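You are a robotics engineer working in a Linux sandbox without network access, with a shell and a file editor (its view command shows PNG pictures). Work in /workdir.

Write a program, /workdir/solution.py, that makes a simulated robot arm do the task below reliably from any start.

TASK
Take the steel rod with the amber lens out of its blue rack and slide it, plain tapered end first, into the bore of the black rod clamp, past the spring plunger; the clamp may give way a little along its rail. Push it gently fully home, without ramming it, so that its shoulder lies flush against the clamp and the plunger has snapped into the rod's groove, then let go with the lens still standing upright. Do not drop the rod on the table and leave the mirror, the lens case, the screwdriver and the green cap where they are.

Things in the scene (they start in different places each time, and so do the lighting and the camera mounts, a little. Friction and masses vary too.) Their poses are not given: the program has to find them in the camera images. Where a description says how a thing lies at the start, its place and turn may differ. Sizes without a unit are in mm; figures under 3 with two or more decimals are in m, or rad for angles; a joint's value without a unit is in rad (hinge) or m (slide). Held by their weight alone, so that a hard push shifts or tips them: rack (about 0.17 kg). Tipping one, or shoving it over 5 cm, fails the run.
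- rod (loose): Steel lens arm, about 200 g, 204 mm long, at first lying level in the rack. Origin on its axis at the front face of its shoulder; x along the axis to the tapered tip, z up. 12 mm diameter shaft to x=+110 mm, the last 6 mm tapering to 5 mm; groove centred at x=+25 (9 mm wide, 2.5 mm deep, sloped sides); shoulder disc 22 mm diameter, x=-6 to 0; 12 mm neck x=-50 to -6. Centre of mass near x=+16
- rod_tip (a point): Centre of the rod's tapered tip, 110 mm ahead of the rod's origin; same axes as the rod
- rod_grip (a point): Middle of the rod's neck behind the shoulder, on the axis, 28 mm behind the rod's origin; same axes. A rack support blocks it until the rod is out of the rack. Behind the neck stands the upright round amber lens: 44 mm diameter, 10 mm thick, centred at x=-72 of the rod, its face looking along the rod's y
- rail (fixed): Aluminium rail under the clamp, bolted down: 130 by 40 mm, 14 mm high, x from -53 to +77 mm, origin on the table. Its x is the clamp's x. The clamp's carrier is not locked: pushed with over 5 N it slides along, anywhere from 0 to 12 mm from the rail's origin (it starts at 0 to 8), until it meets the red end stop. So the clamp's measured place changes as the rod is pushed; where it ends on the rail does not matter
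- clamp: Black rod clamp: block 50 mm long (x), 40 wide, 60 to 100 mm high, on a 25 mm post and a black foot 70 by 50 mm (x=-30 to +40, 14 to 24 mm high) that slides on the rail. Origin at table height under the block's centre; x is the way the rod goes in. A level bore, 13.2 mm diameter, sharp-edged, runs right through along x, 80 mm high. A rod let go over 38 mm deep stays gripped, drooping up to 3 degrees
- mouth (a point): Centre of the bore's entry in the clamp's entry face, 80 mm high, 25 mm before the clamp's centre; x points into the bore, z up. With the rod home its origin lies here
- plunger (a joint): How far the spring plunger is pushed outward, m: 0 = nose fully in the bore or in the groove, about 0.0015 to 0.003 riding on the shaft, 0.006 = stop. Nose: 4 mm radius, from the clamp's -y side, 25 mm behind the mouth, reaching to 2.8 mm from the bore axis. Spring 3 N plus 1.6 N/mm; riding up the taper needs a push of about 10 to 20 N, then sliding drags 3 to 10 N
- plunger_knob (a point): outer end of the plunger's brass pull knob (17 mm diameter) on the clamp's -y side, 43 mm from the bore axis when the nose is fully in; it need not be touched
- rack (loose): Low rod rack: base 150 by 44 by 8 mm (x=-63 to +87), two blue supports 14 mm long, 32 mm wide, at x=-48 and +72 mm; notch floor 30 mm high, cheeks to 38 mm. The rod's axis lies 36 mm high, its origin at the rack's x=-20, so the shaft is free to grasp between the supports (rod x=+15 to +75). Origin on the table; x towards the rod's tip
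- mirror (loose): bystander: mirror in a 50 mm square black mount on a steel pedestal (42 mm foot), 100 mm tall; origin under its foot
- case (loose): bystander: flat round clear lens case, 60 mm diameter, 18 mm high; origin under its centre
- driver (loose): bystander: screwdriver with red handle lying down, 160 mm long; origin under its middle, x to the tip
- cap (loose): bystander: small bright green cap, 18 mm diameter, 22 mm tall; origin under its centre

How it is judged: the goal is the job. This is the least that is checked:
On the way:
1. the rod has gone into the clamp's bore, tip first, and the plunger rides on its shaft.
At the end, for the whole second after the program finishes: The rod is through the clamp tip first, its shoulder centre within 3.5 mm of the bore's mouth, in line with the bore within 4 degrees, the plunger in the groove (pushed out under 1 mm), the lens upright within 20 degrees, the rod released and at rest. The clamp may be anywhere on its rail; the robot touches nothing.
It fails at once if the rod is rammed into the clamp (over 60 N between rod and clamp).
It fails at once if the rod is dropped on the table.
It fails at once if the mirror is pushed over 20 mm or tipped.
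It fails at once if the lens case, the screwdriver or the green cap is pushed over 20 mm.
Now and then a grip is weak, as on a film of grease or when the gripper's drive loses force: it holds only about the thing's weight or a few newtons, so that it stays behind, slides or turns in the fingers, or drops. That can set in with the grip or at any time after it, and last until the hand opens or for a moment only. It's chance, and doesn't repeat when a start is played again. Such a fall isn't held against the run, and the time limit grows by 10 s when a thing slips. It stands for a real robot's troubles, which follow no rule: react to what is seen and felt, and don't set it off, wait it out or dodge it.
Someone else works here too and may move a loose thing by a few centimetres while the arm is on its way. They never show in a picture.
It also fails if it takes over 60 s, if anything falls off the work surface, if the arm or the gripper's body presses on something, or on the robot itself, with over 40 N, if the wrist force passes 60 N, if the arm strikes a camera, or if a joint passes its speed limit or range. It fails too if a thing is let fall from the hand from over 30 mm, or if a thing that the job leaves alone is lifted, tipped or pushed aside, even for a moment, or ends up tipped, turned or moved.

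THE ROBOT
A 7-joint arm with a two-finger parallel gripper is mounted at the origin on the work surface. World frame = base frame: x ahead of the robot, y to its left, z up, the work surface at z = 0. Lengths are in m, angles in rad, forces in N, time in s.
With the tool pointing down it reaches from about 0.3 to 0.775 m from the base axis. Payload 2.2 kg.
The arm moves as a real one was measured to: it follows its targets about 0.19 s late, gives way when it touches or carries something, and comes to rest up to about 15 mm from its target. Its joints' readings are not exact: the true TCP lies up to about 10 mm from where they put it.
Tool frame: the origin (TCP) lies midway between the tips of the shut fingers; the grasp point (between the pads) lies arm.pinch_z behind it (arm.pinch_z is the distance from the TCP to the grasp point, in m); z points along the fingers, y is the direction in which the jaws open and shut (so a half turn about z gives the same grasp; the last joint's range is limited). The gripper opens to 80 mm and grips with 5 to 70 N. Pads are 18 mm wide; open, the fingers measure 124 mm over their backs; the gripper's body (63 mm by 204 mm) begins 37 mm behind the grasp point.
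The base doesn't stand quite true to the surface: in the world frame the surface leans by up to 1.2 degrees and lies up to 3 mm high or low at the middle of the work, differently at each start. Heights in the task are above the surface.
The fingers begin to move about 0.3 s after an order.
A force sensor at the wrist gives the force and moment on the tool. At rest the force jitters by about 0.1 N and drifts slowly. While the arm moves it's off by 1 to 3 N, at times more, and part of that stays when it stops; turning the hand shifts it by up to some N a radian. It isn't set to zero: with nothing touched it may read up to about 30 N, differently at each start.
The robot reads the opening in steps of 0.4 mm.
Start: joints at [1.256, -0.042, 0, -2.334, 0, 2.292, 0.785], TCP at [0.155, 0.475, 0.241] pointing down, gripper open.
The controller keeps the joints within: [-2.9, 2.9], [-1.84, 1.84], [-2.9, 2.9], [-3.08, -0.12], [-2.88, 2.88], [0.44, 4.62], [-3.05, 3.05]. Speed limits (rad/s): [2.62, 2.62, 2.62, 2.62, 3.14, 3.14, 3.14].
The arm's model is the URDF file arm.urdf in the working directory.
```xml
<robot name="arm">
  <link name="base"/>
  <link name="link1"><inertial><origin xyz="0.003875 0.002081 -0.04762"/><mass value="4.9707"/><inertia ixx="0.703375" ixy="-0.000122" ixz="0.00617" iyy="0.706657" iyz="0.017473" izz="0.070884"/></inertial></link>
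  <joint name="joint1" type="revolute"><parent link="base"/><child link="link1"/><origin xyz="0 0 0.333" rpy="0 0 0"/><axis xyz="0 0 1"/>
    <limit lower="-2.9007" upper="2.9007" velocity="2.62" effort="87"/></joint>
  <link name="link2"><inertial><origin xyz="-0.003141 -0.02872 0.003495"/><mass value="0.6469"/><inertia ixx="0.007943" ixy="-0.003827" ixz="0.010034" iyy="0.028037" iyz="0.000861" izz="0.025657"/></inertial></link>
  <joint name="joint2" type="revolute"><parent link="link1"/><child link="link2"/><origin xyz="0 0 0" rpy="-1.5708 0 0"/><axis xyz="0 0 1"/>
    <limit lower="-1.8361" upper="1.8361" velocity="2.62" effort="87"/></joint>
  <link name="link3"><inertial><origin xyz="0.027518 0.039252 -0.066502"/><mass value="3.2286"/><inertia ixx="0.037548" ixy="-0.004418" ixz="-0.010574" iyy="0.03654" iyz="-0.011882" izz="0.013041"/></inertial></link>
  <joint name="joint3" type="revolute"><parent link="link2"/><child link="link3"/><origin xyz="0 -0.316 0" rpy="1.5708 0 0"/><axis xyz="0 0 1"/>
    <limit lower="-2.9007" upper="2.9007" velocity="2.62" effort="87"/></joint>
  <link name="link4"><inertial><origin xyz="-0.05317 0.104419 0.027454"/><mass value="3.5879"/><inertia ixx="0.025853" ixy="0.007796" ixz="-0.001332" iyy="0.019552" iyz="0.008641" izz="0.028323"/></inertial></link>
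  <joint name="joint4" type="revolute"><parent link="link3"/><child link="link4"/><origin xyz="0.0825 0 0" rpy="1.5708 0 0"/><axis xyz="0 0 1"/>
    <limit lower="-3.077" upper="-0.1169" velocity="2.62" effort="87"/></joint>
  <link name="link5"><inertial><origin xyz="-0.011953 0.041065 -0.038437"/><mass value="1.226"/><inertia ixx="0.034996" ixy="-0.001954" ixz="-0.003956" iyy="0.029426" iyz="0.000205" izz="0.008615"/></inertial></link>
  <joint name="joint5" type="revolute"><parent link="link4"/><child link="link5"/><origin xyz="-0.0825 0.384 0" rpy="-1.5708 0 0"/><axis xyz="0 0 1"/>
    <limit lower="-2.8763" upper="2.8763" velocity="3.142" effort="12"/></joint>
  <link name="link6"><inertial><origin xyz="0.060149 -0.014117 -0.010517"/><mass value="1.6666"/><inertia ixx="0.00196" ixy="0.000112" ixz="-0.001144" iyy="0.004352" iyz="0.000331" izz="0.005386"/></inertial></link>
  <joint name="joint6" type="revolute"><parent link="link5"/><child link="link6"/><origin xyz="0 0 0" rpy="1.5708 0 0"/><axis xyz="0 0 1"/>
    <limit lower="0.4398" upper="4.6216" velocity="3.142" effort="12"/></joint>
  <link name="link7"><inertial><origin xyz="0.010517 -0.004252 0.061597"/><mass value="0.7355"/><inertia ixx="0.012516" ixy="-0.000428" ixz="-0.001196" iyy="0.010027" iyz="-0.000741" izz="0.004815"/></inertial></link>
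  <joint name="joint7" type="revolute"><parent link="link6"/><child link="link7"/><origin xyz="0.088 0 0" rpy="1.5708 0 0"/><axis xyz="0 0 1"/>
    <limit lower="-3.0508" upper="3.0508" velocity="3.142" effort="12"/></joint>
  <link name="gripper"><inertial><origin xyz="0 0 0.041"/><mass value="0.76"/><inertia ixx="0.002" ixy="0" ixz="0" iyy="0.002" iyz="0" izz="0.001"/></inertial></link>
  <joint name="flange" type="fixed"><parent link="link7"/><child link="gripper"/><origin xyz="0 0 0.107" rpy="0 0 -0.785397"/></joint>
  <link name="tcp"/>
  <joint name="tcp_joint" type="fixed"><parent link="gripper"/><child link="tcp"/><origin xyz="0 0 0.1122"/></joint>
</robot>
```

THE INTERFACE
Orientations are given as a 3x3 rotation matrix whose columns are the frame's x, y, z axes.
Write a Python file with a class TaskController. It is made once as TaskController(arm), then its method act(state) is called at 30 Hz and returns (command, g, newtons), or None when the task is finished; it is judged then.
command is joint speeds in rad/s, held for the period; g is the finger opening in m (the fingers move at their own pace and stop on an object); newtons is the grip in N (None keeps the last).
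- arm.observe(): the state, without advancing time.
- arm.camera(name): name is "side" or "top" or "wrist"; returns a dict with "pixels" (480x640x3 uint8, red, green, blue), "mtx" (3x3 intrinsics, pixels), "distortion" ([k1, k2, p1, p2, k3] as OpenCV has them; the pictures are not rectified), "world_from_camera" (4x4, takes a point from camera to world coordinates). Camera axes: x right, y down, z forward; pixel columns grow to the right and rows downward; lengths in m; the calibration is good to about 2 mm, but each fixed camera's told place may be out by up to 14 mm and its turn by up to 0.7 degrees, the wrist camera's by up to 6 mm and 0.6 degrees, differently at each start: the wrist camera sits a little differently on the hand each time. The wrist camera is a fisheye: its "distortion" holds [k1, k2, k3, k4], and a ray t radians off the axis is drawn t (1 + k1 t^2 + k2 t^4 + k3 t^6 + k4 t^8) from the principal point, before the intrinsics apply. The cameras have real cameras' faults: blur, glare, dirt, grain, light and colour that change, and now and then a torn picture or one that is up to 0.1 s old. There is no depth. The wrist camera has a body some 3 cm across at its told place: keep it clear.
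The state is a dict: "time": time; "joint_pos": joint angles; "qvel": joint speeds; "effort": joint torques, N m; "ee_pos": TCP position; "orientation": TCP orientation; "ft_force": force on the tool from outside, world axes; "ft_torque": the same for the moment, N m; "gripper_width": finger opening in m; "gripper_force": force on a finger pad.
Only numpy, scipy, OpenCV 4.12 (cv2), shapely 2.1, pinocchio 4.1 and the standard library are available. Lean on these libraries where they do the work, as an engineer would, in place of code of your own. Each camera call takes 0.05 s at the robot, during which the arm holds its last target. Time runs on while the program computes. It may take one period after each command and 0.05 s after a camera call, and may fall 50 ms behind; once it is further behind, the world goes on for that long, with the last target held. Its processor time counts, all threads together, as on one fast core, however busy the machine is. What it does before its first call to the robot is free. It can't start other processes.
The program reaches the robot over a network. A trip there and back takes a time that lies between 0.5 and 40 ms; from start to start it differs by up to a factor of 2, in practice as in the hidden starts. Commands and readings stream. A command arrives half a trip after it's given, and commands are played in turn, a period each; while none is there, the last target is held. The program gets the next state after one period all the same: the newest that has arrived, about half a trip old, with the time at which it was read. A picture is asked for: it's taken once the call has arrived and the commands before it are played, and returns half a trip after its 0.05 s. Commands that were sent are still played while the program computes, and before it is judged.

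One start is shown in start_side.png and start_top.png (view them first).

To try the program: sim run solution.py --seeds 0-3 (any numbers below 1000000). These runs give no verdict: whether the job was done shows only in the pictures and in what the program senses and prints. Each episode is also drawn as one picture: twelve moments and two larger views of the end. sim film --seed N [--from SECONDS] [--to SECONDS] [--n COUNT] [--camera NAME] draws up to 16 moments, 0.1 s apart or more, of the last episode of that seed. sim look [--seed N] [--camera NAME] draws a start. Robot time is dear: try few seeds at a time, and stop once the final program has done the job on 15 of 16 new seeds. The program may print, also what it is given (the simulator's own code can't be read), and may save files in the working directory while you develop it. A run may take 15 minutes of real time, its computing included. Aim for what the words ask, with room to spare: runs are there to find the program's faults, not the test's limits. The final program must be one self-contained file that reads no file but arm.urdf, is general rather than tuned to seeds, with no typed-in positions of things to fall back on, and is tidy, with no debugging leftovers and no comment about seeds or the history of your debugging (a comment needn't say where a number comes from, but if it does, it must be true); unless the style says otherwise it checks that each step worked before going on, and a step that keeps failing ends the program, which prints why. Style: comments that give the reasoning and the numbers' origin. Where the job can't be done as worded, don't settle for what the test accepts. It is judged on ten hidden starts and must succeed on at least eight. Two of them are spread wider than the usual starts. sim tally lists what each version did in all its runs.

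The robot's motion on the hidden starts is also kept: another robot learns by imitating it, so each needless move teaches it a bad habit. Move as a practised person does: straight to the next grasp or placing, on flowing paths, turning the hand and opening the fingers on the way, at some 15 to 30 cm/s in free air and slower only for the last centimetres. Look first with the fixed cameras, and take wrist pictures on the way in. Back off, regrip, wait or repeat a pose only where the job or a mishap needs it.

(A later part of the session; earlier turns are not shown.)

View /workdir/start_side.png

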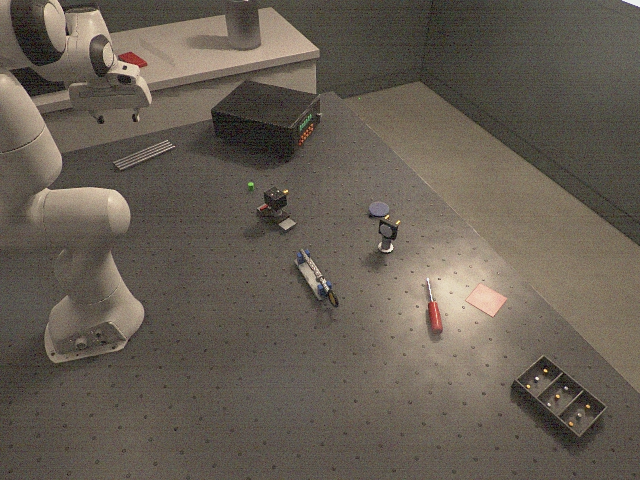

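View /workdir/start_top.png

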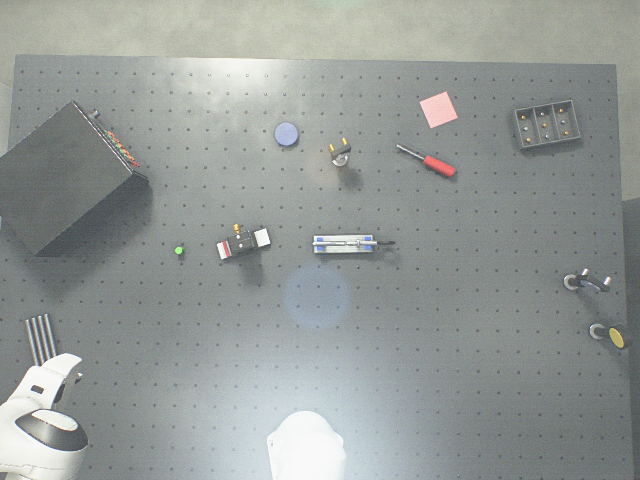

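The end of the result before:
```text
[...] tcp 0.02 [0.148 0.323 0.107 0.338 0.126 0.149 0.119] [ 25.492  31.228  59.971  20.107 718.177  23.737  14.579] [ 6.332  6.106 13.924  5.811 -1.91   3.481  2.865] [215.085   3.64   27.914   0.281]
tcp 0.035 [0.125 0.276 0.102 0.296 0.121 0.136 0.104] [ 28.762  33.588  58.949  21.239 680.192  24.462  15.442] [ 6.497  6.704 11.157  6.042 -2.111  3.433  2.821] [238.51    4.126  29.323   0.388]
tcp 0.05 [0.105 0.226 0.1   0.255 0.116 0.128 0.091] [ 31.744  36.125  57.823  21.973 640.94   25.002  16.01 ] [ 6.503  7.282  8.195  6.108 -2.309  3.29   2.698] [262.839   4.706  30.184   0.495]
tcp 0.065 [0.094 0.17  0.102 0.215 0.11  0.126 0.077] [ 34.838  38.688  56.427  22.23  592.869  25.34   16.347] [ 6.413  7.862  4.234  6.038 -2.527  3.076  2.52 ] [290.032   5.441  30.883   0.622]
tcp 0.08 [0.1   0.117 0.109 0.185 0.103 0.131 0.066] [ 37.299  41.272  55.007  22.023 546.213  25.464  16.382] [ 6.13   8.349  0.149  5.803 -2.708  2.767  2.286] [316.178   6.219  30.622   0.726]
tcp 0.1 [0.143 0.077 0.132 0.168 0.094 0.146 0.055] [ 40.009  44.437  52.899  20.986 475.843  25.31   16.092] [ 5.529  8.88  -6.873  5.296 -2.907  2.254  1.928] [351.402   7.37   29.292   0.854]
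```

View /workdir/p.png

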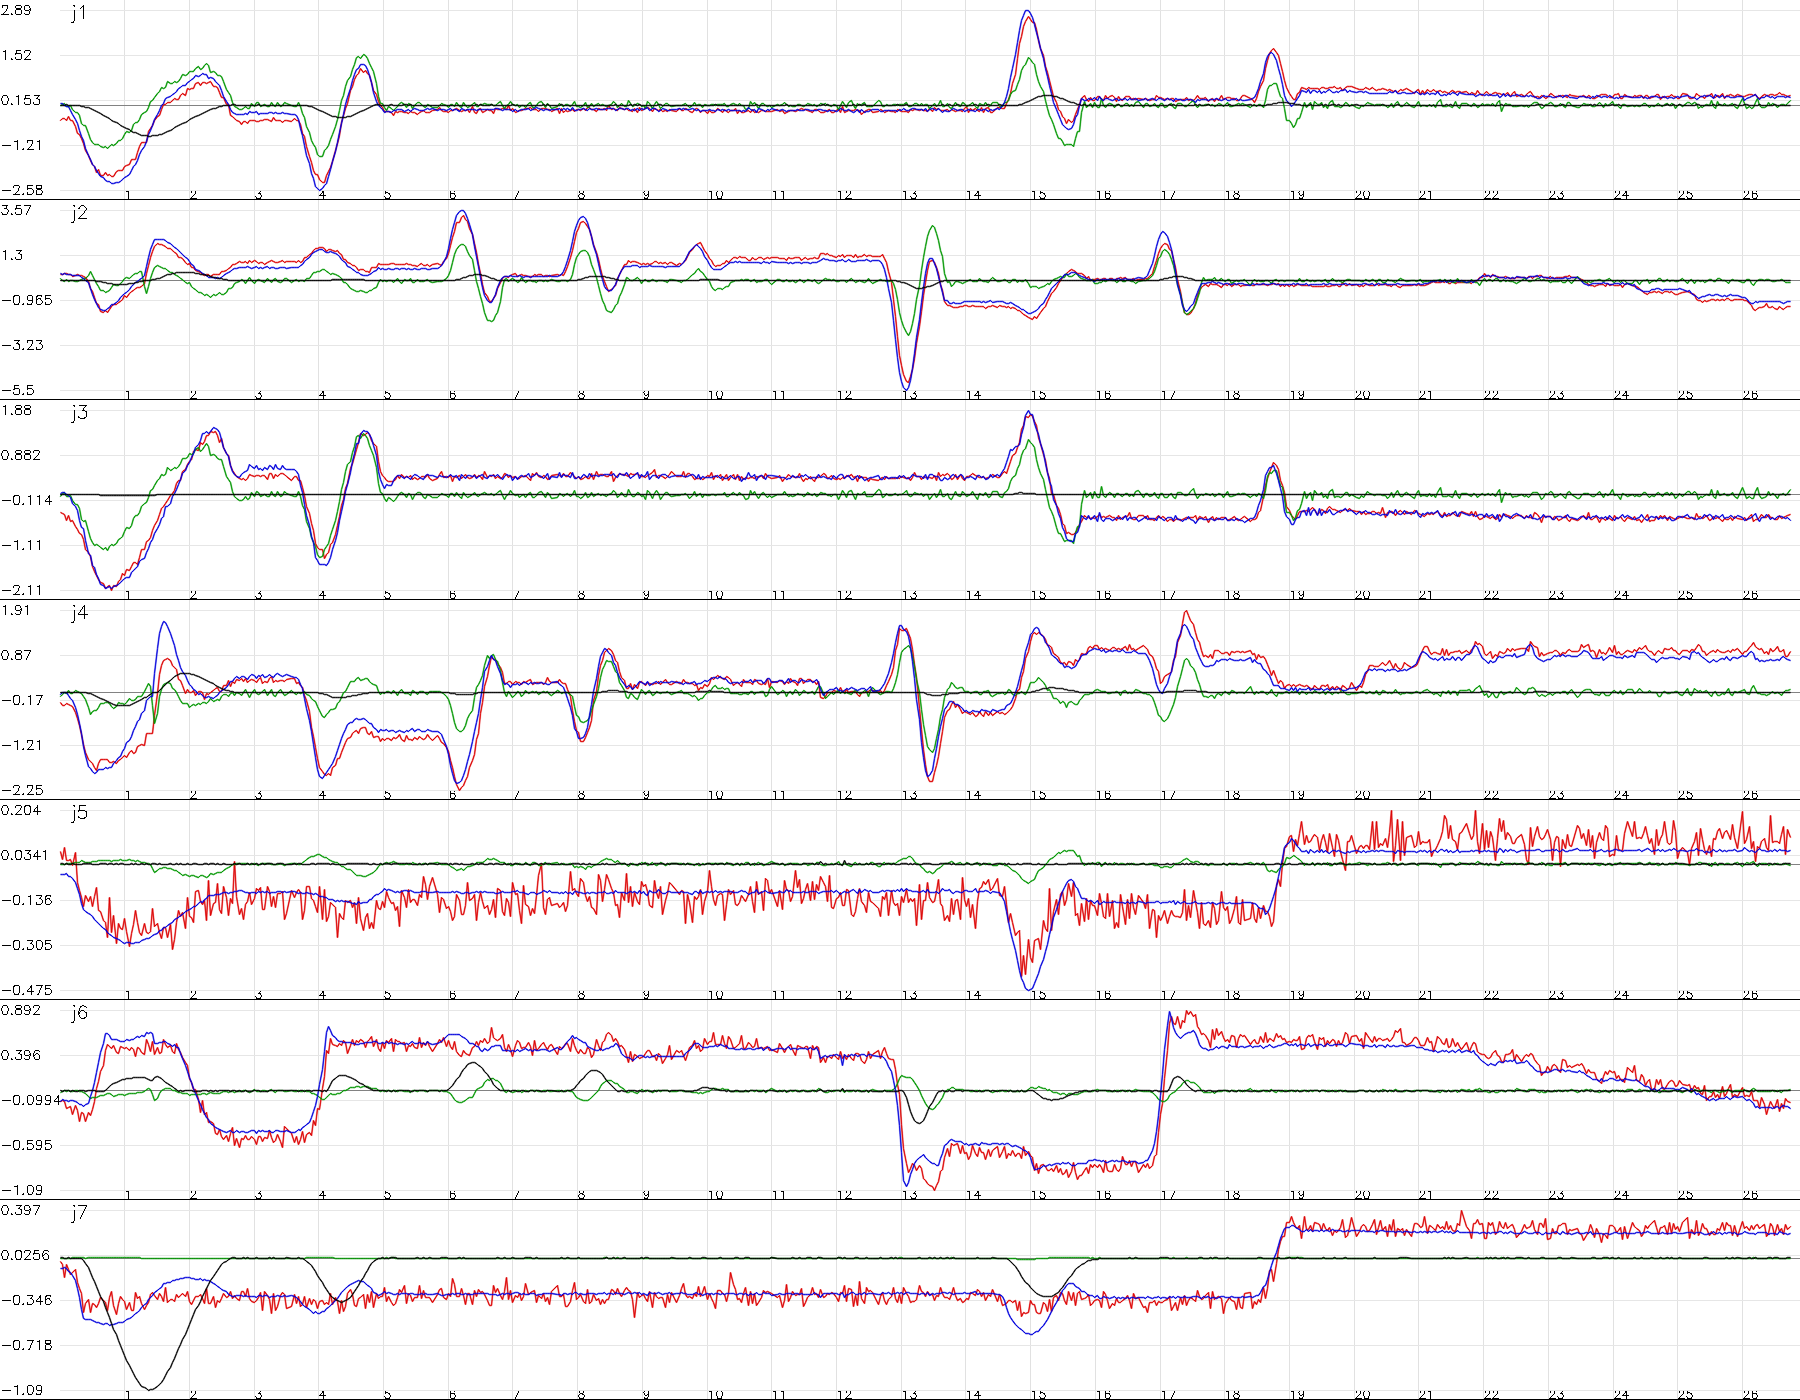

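```bash
cd /workdir; python - <<'E'
import cv2,numpy as np,pickle
im=[pickle.load(open(f'd/start{s}.pkl','rb'))['wrist']['pixels'][220:,:,::-1] for s in range(14)]
im.append(im[0]*0)
cv2.imwrite('m.png',np.vstack([np.hstack(im[i*3:i*3+3]) for i in range(5)]))
E
```

View /workdir/m.png

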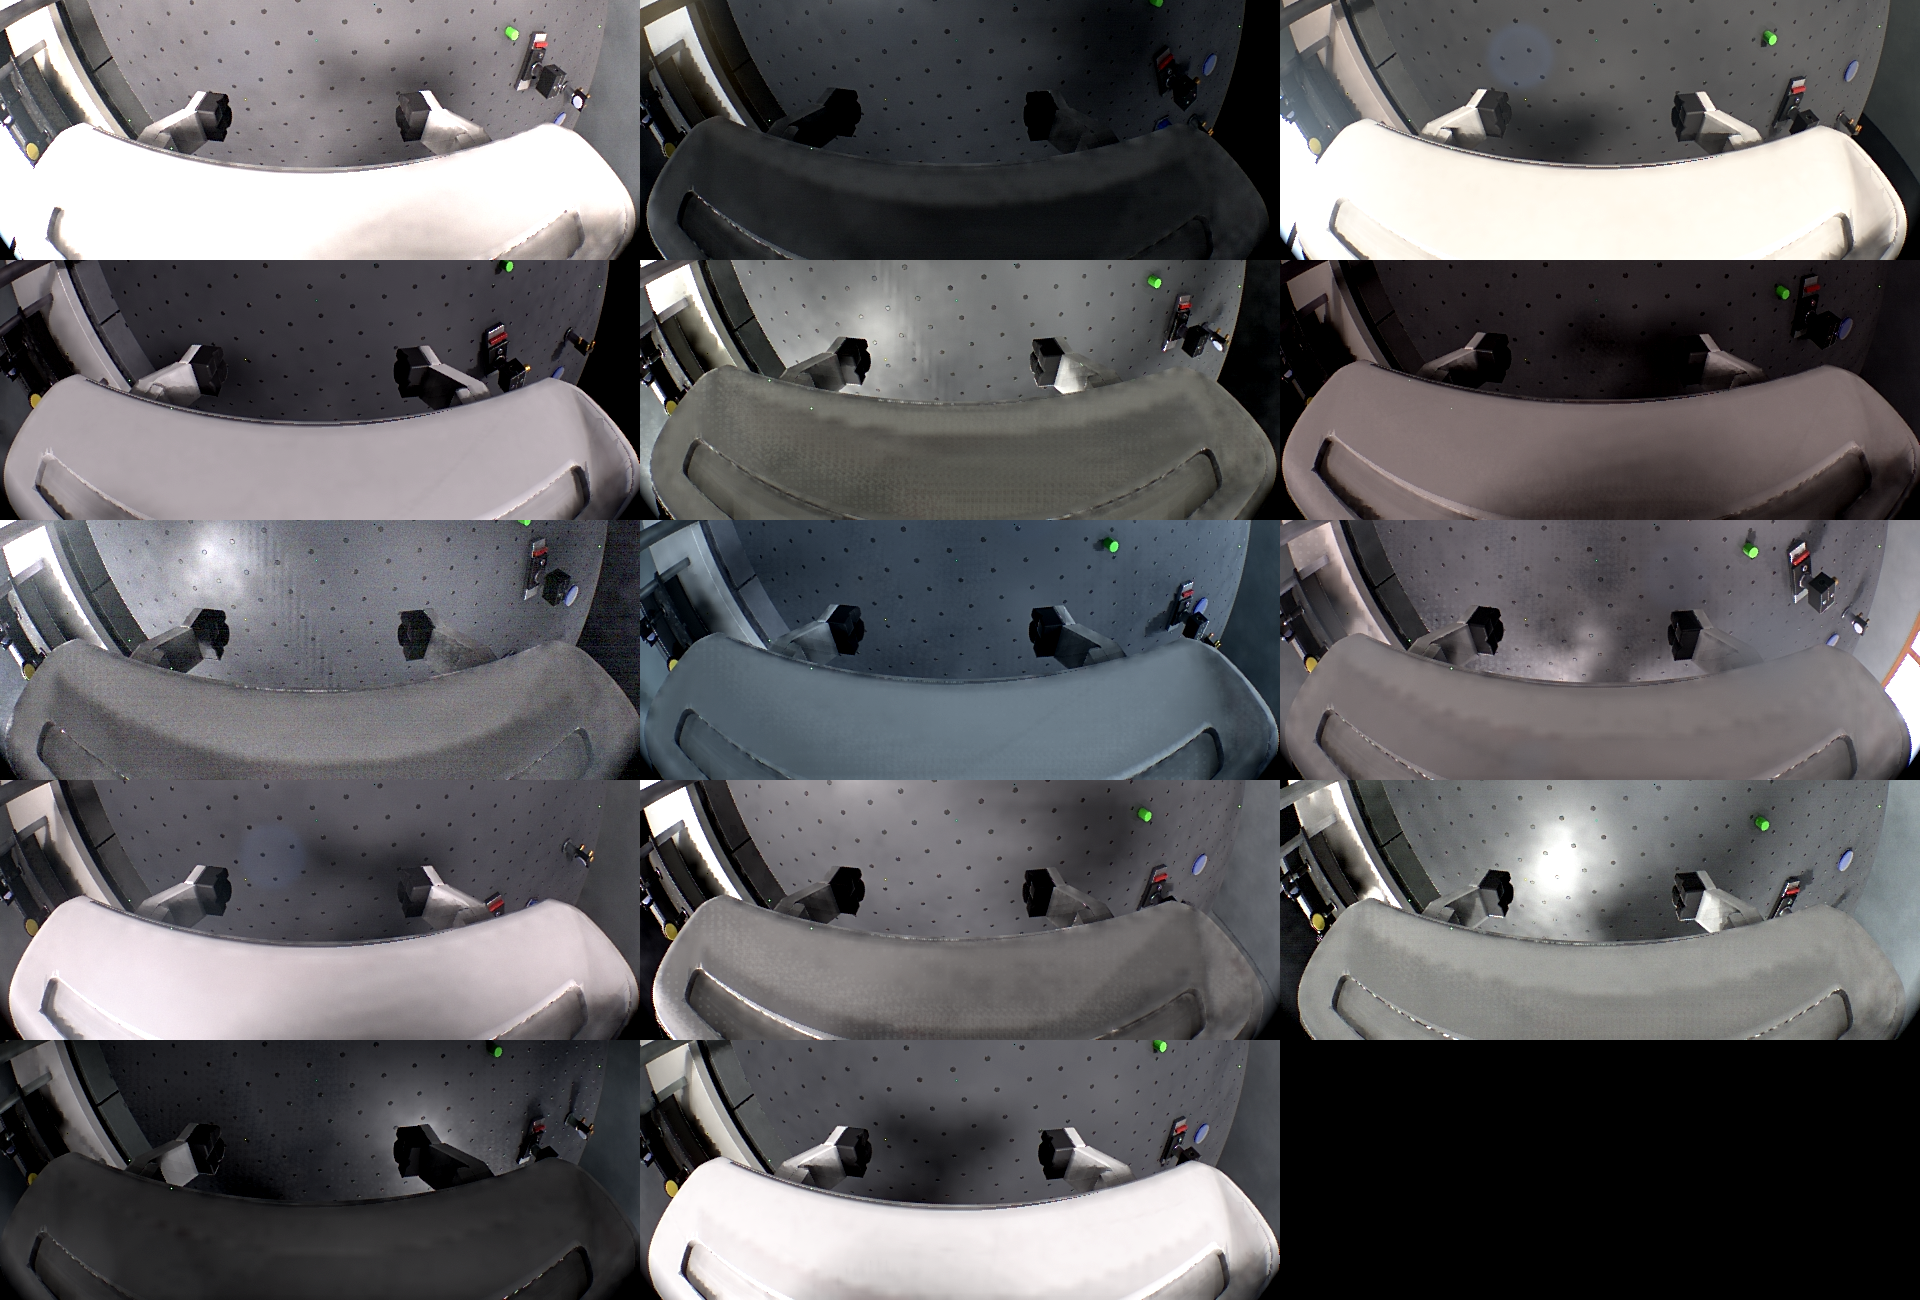

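```bash
cd /workdir; cat > fing.py <<'E'
import cv2,numpy as np,pickle
np.set_printoptions(precision=2,suppress=True)
D=[pickle.load(open(f'd/start{s}.pkl','rb')) for s in range(14)]
st=D[0]['st'];T=np.eye(4);T[:3,:3]=st['orientation'];T[:3,3]=st['ee_pos'];c=D[0]['wrist'];M=np.linalg.inv(T)@c['world_from_camera']
r=.25
Z,Y=np.meshgrid(np.arange(12,-50,-r),np.arange(-75,75.01,r),indexing='ij')
def warp(im,t):
    P=np.stack([Z*0+9,Y,Z],-1).reshape(-1,3)/1e3
    pc=(P-M[:3,3]-np.array(t)/1e3)@M[:3,:3]
    uv=cv2.fisheye.projectPoints(pc[None],np.zeros(3),np.zeros(3),c['mtx'],c['distortion'])[0].reshape(*Z.shape,2).astype('f4')
    return cv2.remap(im,uv,None,cv2.INTER_CUBIC)
def em(im):
    g=cv2.GaussianBlur(np.log(im.astype('f4').mean(2)+15),(0,0),.8);m=np.hypot(cv2.Sobel(g,-1,1,0),cv2.Sobel(g,-1,0,1));return m/(m+.6)
E=[em(d['wrist']['pixels']) for d in D]
mask=(abs(Y)>30)&(abs(Y)<68)&(Z<5)&(Z>-32)
from scipy.optimize import minimize
ts=np.zeros((14,3));ref=warp(E[10],ts[10])
for i in range(14):
    s=cv2.matchTemplate(E[i][280:375,150:470],E[10][300:355,170:450],cv2.TM_CCOEFF_NORMED);_,_,_,(u,v)=cv2.minMaxLoc(s)
    ts[i]=-M[:3,:3]@np.array([u-20,(v-20)*.93,-(v-20)*.35])*.46
for it in range(2):
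    for i in range(14):
        ts[i]=minimize(lambda t:-np.corrcoef(warp(E[i],t)[mask],ref[mask])[0,1],ts[i],method='Nelder-Mead',options=dict(initial_simplex=ts[i]+np.r_[np.zeros((1,3)),np.eye(3)],xatol=.05,fatol=1e-3)).x
    ts-=ts.mean(0);ref=np.mean([warp(E[i],ts[i]) for i in range(14)],0)
print(ts,ts.std(0))
A=np.mean([warp(D[i]['wrist']['pixels'],ts[i]) for i in range(14)],0).mean(2)
o=[]
for a in (255*(A/A.max())**.6,ref/ref.max()*255):
    a=cv2.cvtColor(cv2.resize(a.clip(0,255).astype('u1'),None,fx=3,fy=3,interpolation=cv2.INTER_CUBIC),8)
    for y in range(-70,71,10):
        for z in range(10,-50,-10):
            p=(int((y+75)*12+1),int((12-z)*12+1));cv2.circle(a,p,2,(0,0,255),-1);cv2.putText(a,f'{y},{z}',p,0,.35,(0,255,255))
    o.append(a)
cv2.imwrite('m.png',np.vstack(o))
E
python fing.py
```

View /workdir/m.png

```text
[[ 1.14 -3.08  2.93]
 [ 0.24  2.45  2.02]
 [ 2.33 -1.64  0.18]
 [ 0.24  0.88 -0.81]
 [-2.55 -1.13 -3.22]
 [-5.74  2.51 -2.53]
 [ 1.05 -0.61  1.03]
 [-1.72  0.45  2.03]
 [-0.57  1.07  1.99]
 [ 1.12 -0.95 -1.4 ]
 [ 1.71  2.06 -1.43]
 [ 2.66 -2.18 -0.6 ]
 [-1.23  1.46  0.51]
 [ 1.32 -1.28 -0.7 ]] [2.16 1.73 1.78]
```

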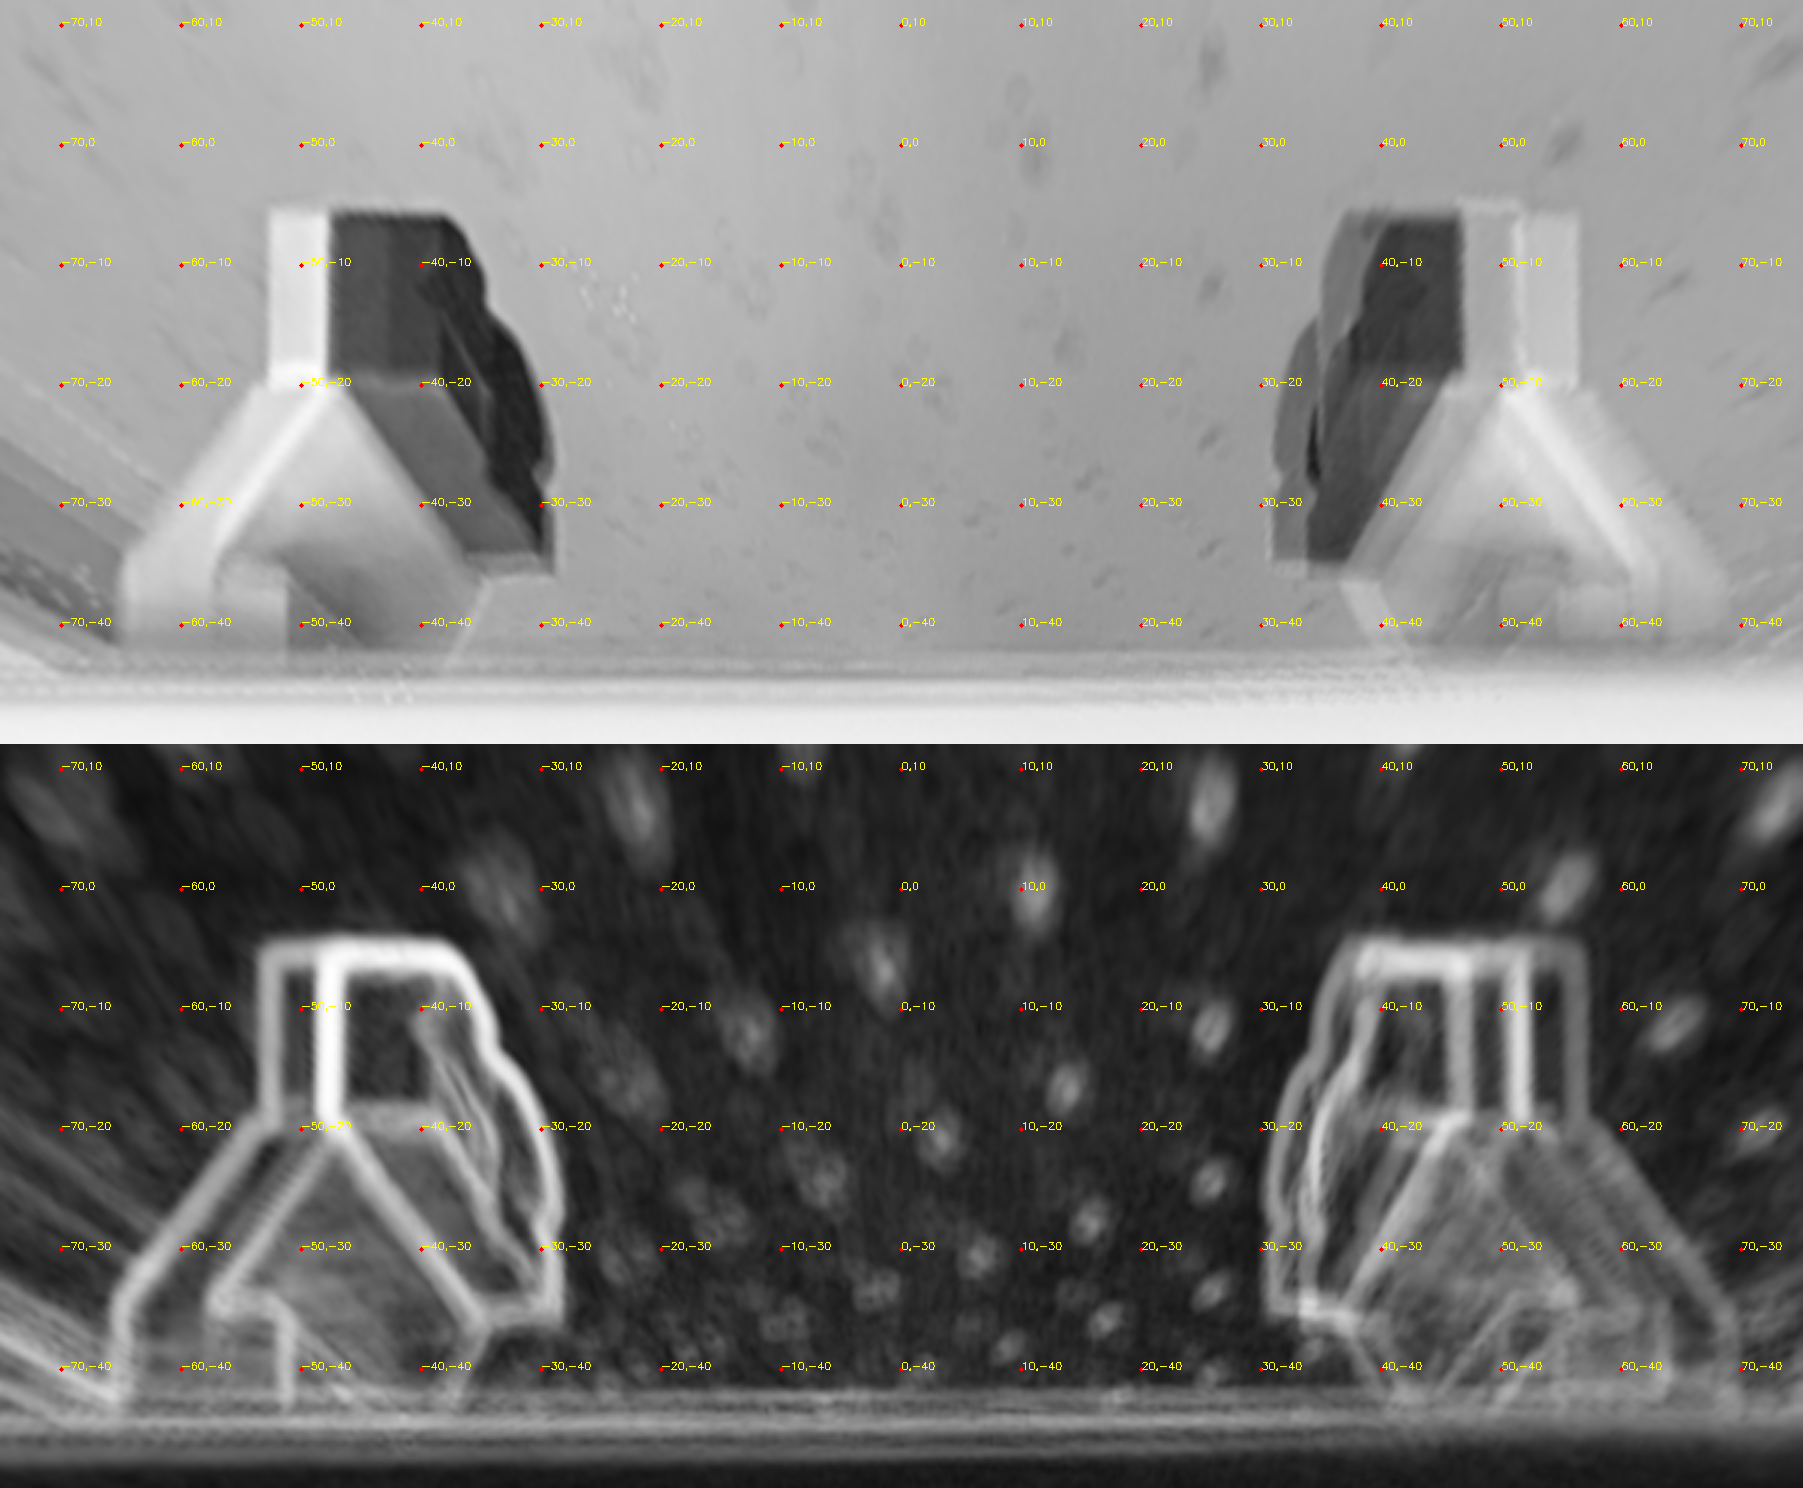

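```bash
cd /workdir; python - <<'E'
s=open('fing.py').read()
a=s.index("        ts[i]=minimize");b=s.index("    ts-=ts.mean")
s=s[:a]+"""        ts[i]=min((minimize(lambda t:-np.corrcoef(ws(E[i],t),ref[mask][::23])[0,1],t0,method='Nelder-Mead',options=dict(initial_simplex=t0+np.r_[np.zeros((1,3)),np.eye(3)],xatol=.05,fatol=1e-3)) for t0 in [ts[i]+k*np.array([.6,0,-.8])+[0,dy,0] for k in (-6,-3,0,3,6) for dy in (-2,0,2)]),key=lambda r:r.fun).x
"""+s[b:]
s=s.replace("from scipy","""Ps=np.stack([Z*0+9,Y,Z],-1)[mask][::23]/1e3
def ws(im,t):
    uv=cv2.fisheye.projectPoints(((Ps-M[:3,3]-np.array(t)/1e3)@M[:3,:3])[None],np.zeros(3),np.zeros(3),c['mtx'],c['distortion'])[0].astype('f4')
    return cv2.remap(im,uv,None,1).ravel()
from scipy""")
open('fing.py','w').write(s)
E
python fing.py
```

View /workdir/m.png

```text
[[ 2.15 -1.91  1.4 ]
 [ 1.22  3.64  0.5 ]
 [ 3.34 -0.52 -1.08]
 [-1.48 -0.26  1.59]
 [-1.77 -0.1  -4.64]
 [-4.9  -1.07 -3.06]
 [-0.64 -1.57  3.26]
 [-0.79  1.58  0.54]
 [ 0.4   2.16  0.71]
 [-0.66 -2.    1.18]
 [ 2.78  3.27 -3.15]
 [ 3.79 -1.12 -2.08]
 [-2.91  0.29  2.93]
 [-0.53 -2.4   1.91]] [2.38 1.89 2.33]
```

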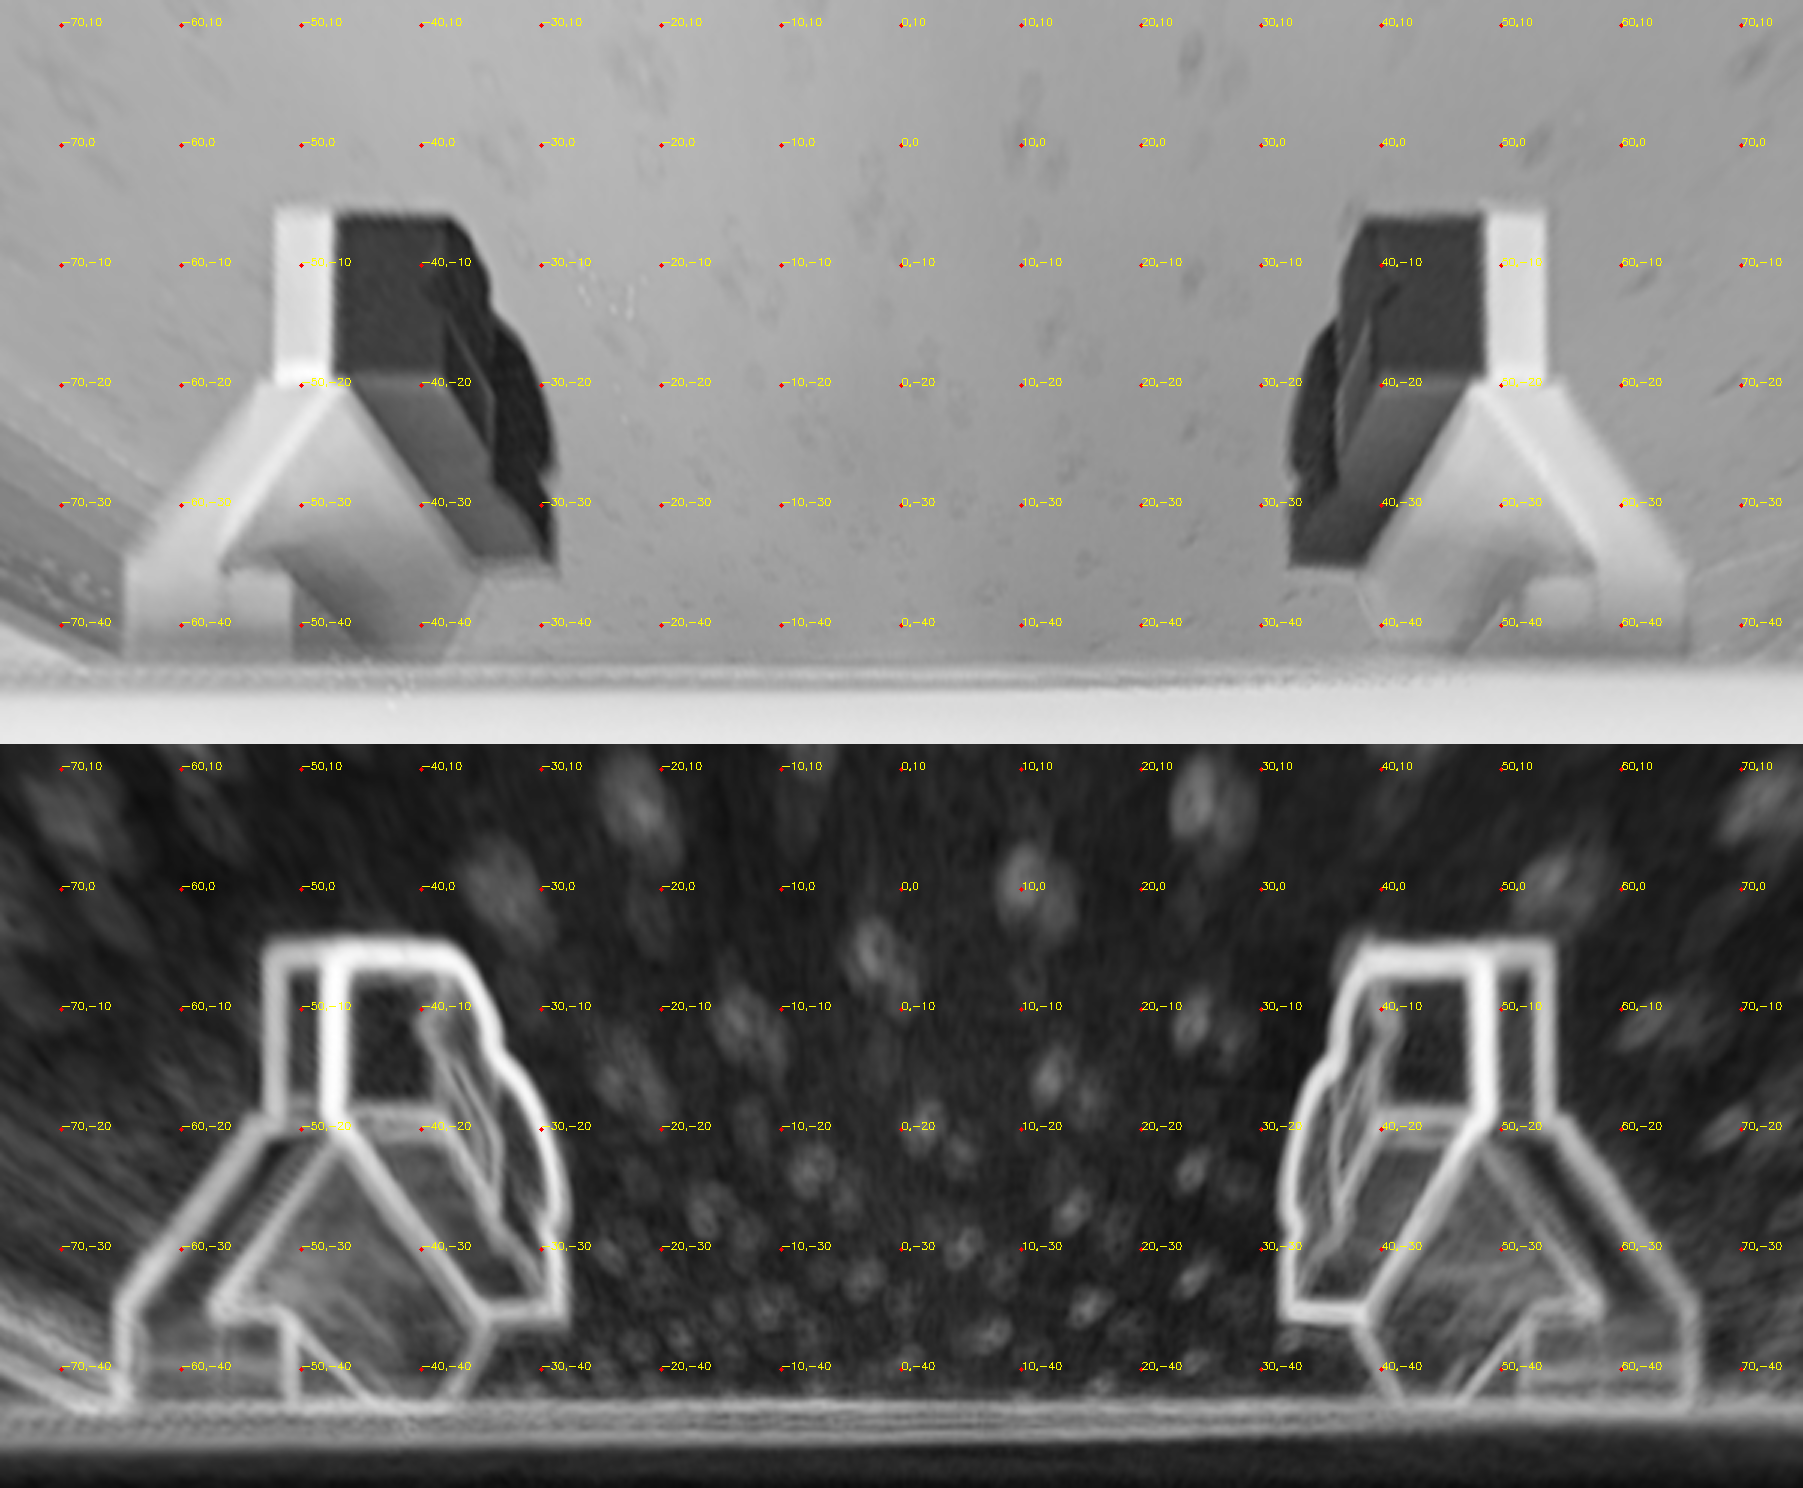

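```bash
cd /workdir; python - <<'E'
import cv2,pickle,numpy as np
exec(open('v1.py').read().split('o=[]')[0])
o=[]
for s in (1,4,13):
    d=pickle.load(open(f'd/start{s}.pkl','rb'))
    o.append(np.hstack([ortho(d['top'],.04,.45,.80,-.25,.15,.0006)[:580,:640],cv2.resize(d['side']['pixels'][170:315,270:430,::-1],(640,580),interpolation=cv2.INTER_CUBIC)]))
l,p=pickle.load(open('d/p1.pkl','rb'))
def cr(i,x,y,w): return cv2.resize(((p[i]['pixels'][y:y+int(w*58/64),x:x+w,::-1]/255.)**.55*255).astype('u1'),(640,580),interpolation=cv2.INTER_CUBIC)
cv2.imwrite('m.png',np.hstack([np.vstack(o),np.vstack([cr(1,450,220,128),cr(1,270,260,128),cr(7,240,0,190)])]))
E
```

View /workdir/m.png

View /workdir/pics/film_15_1.png

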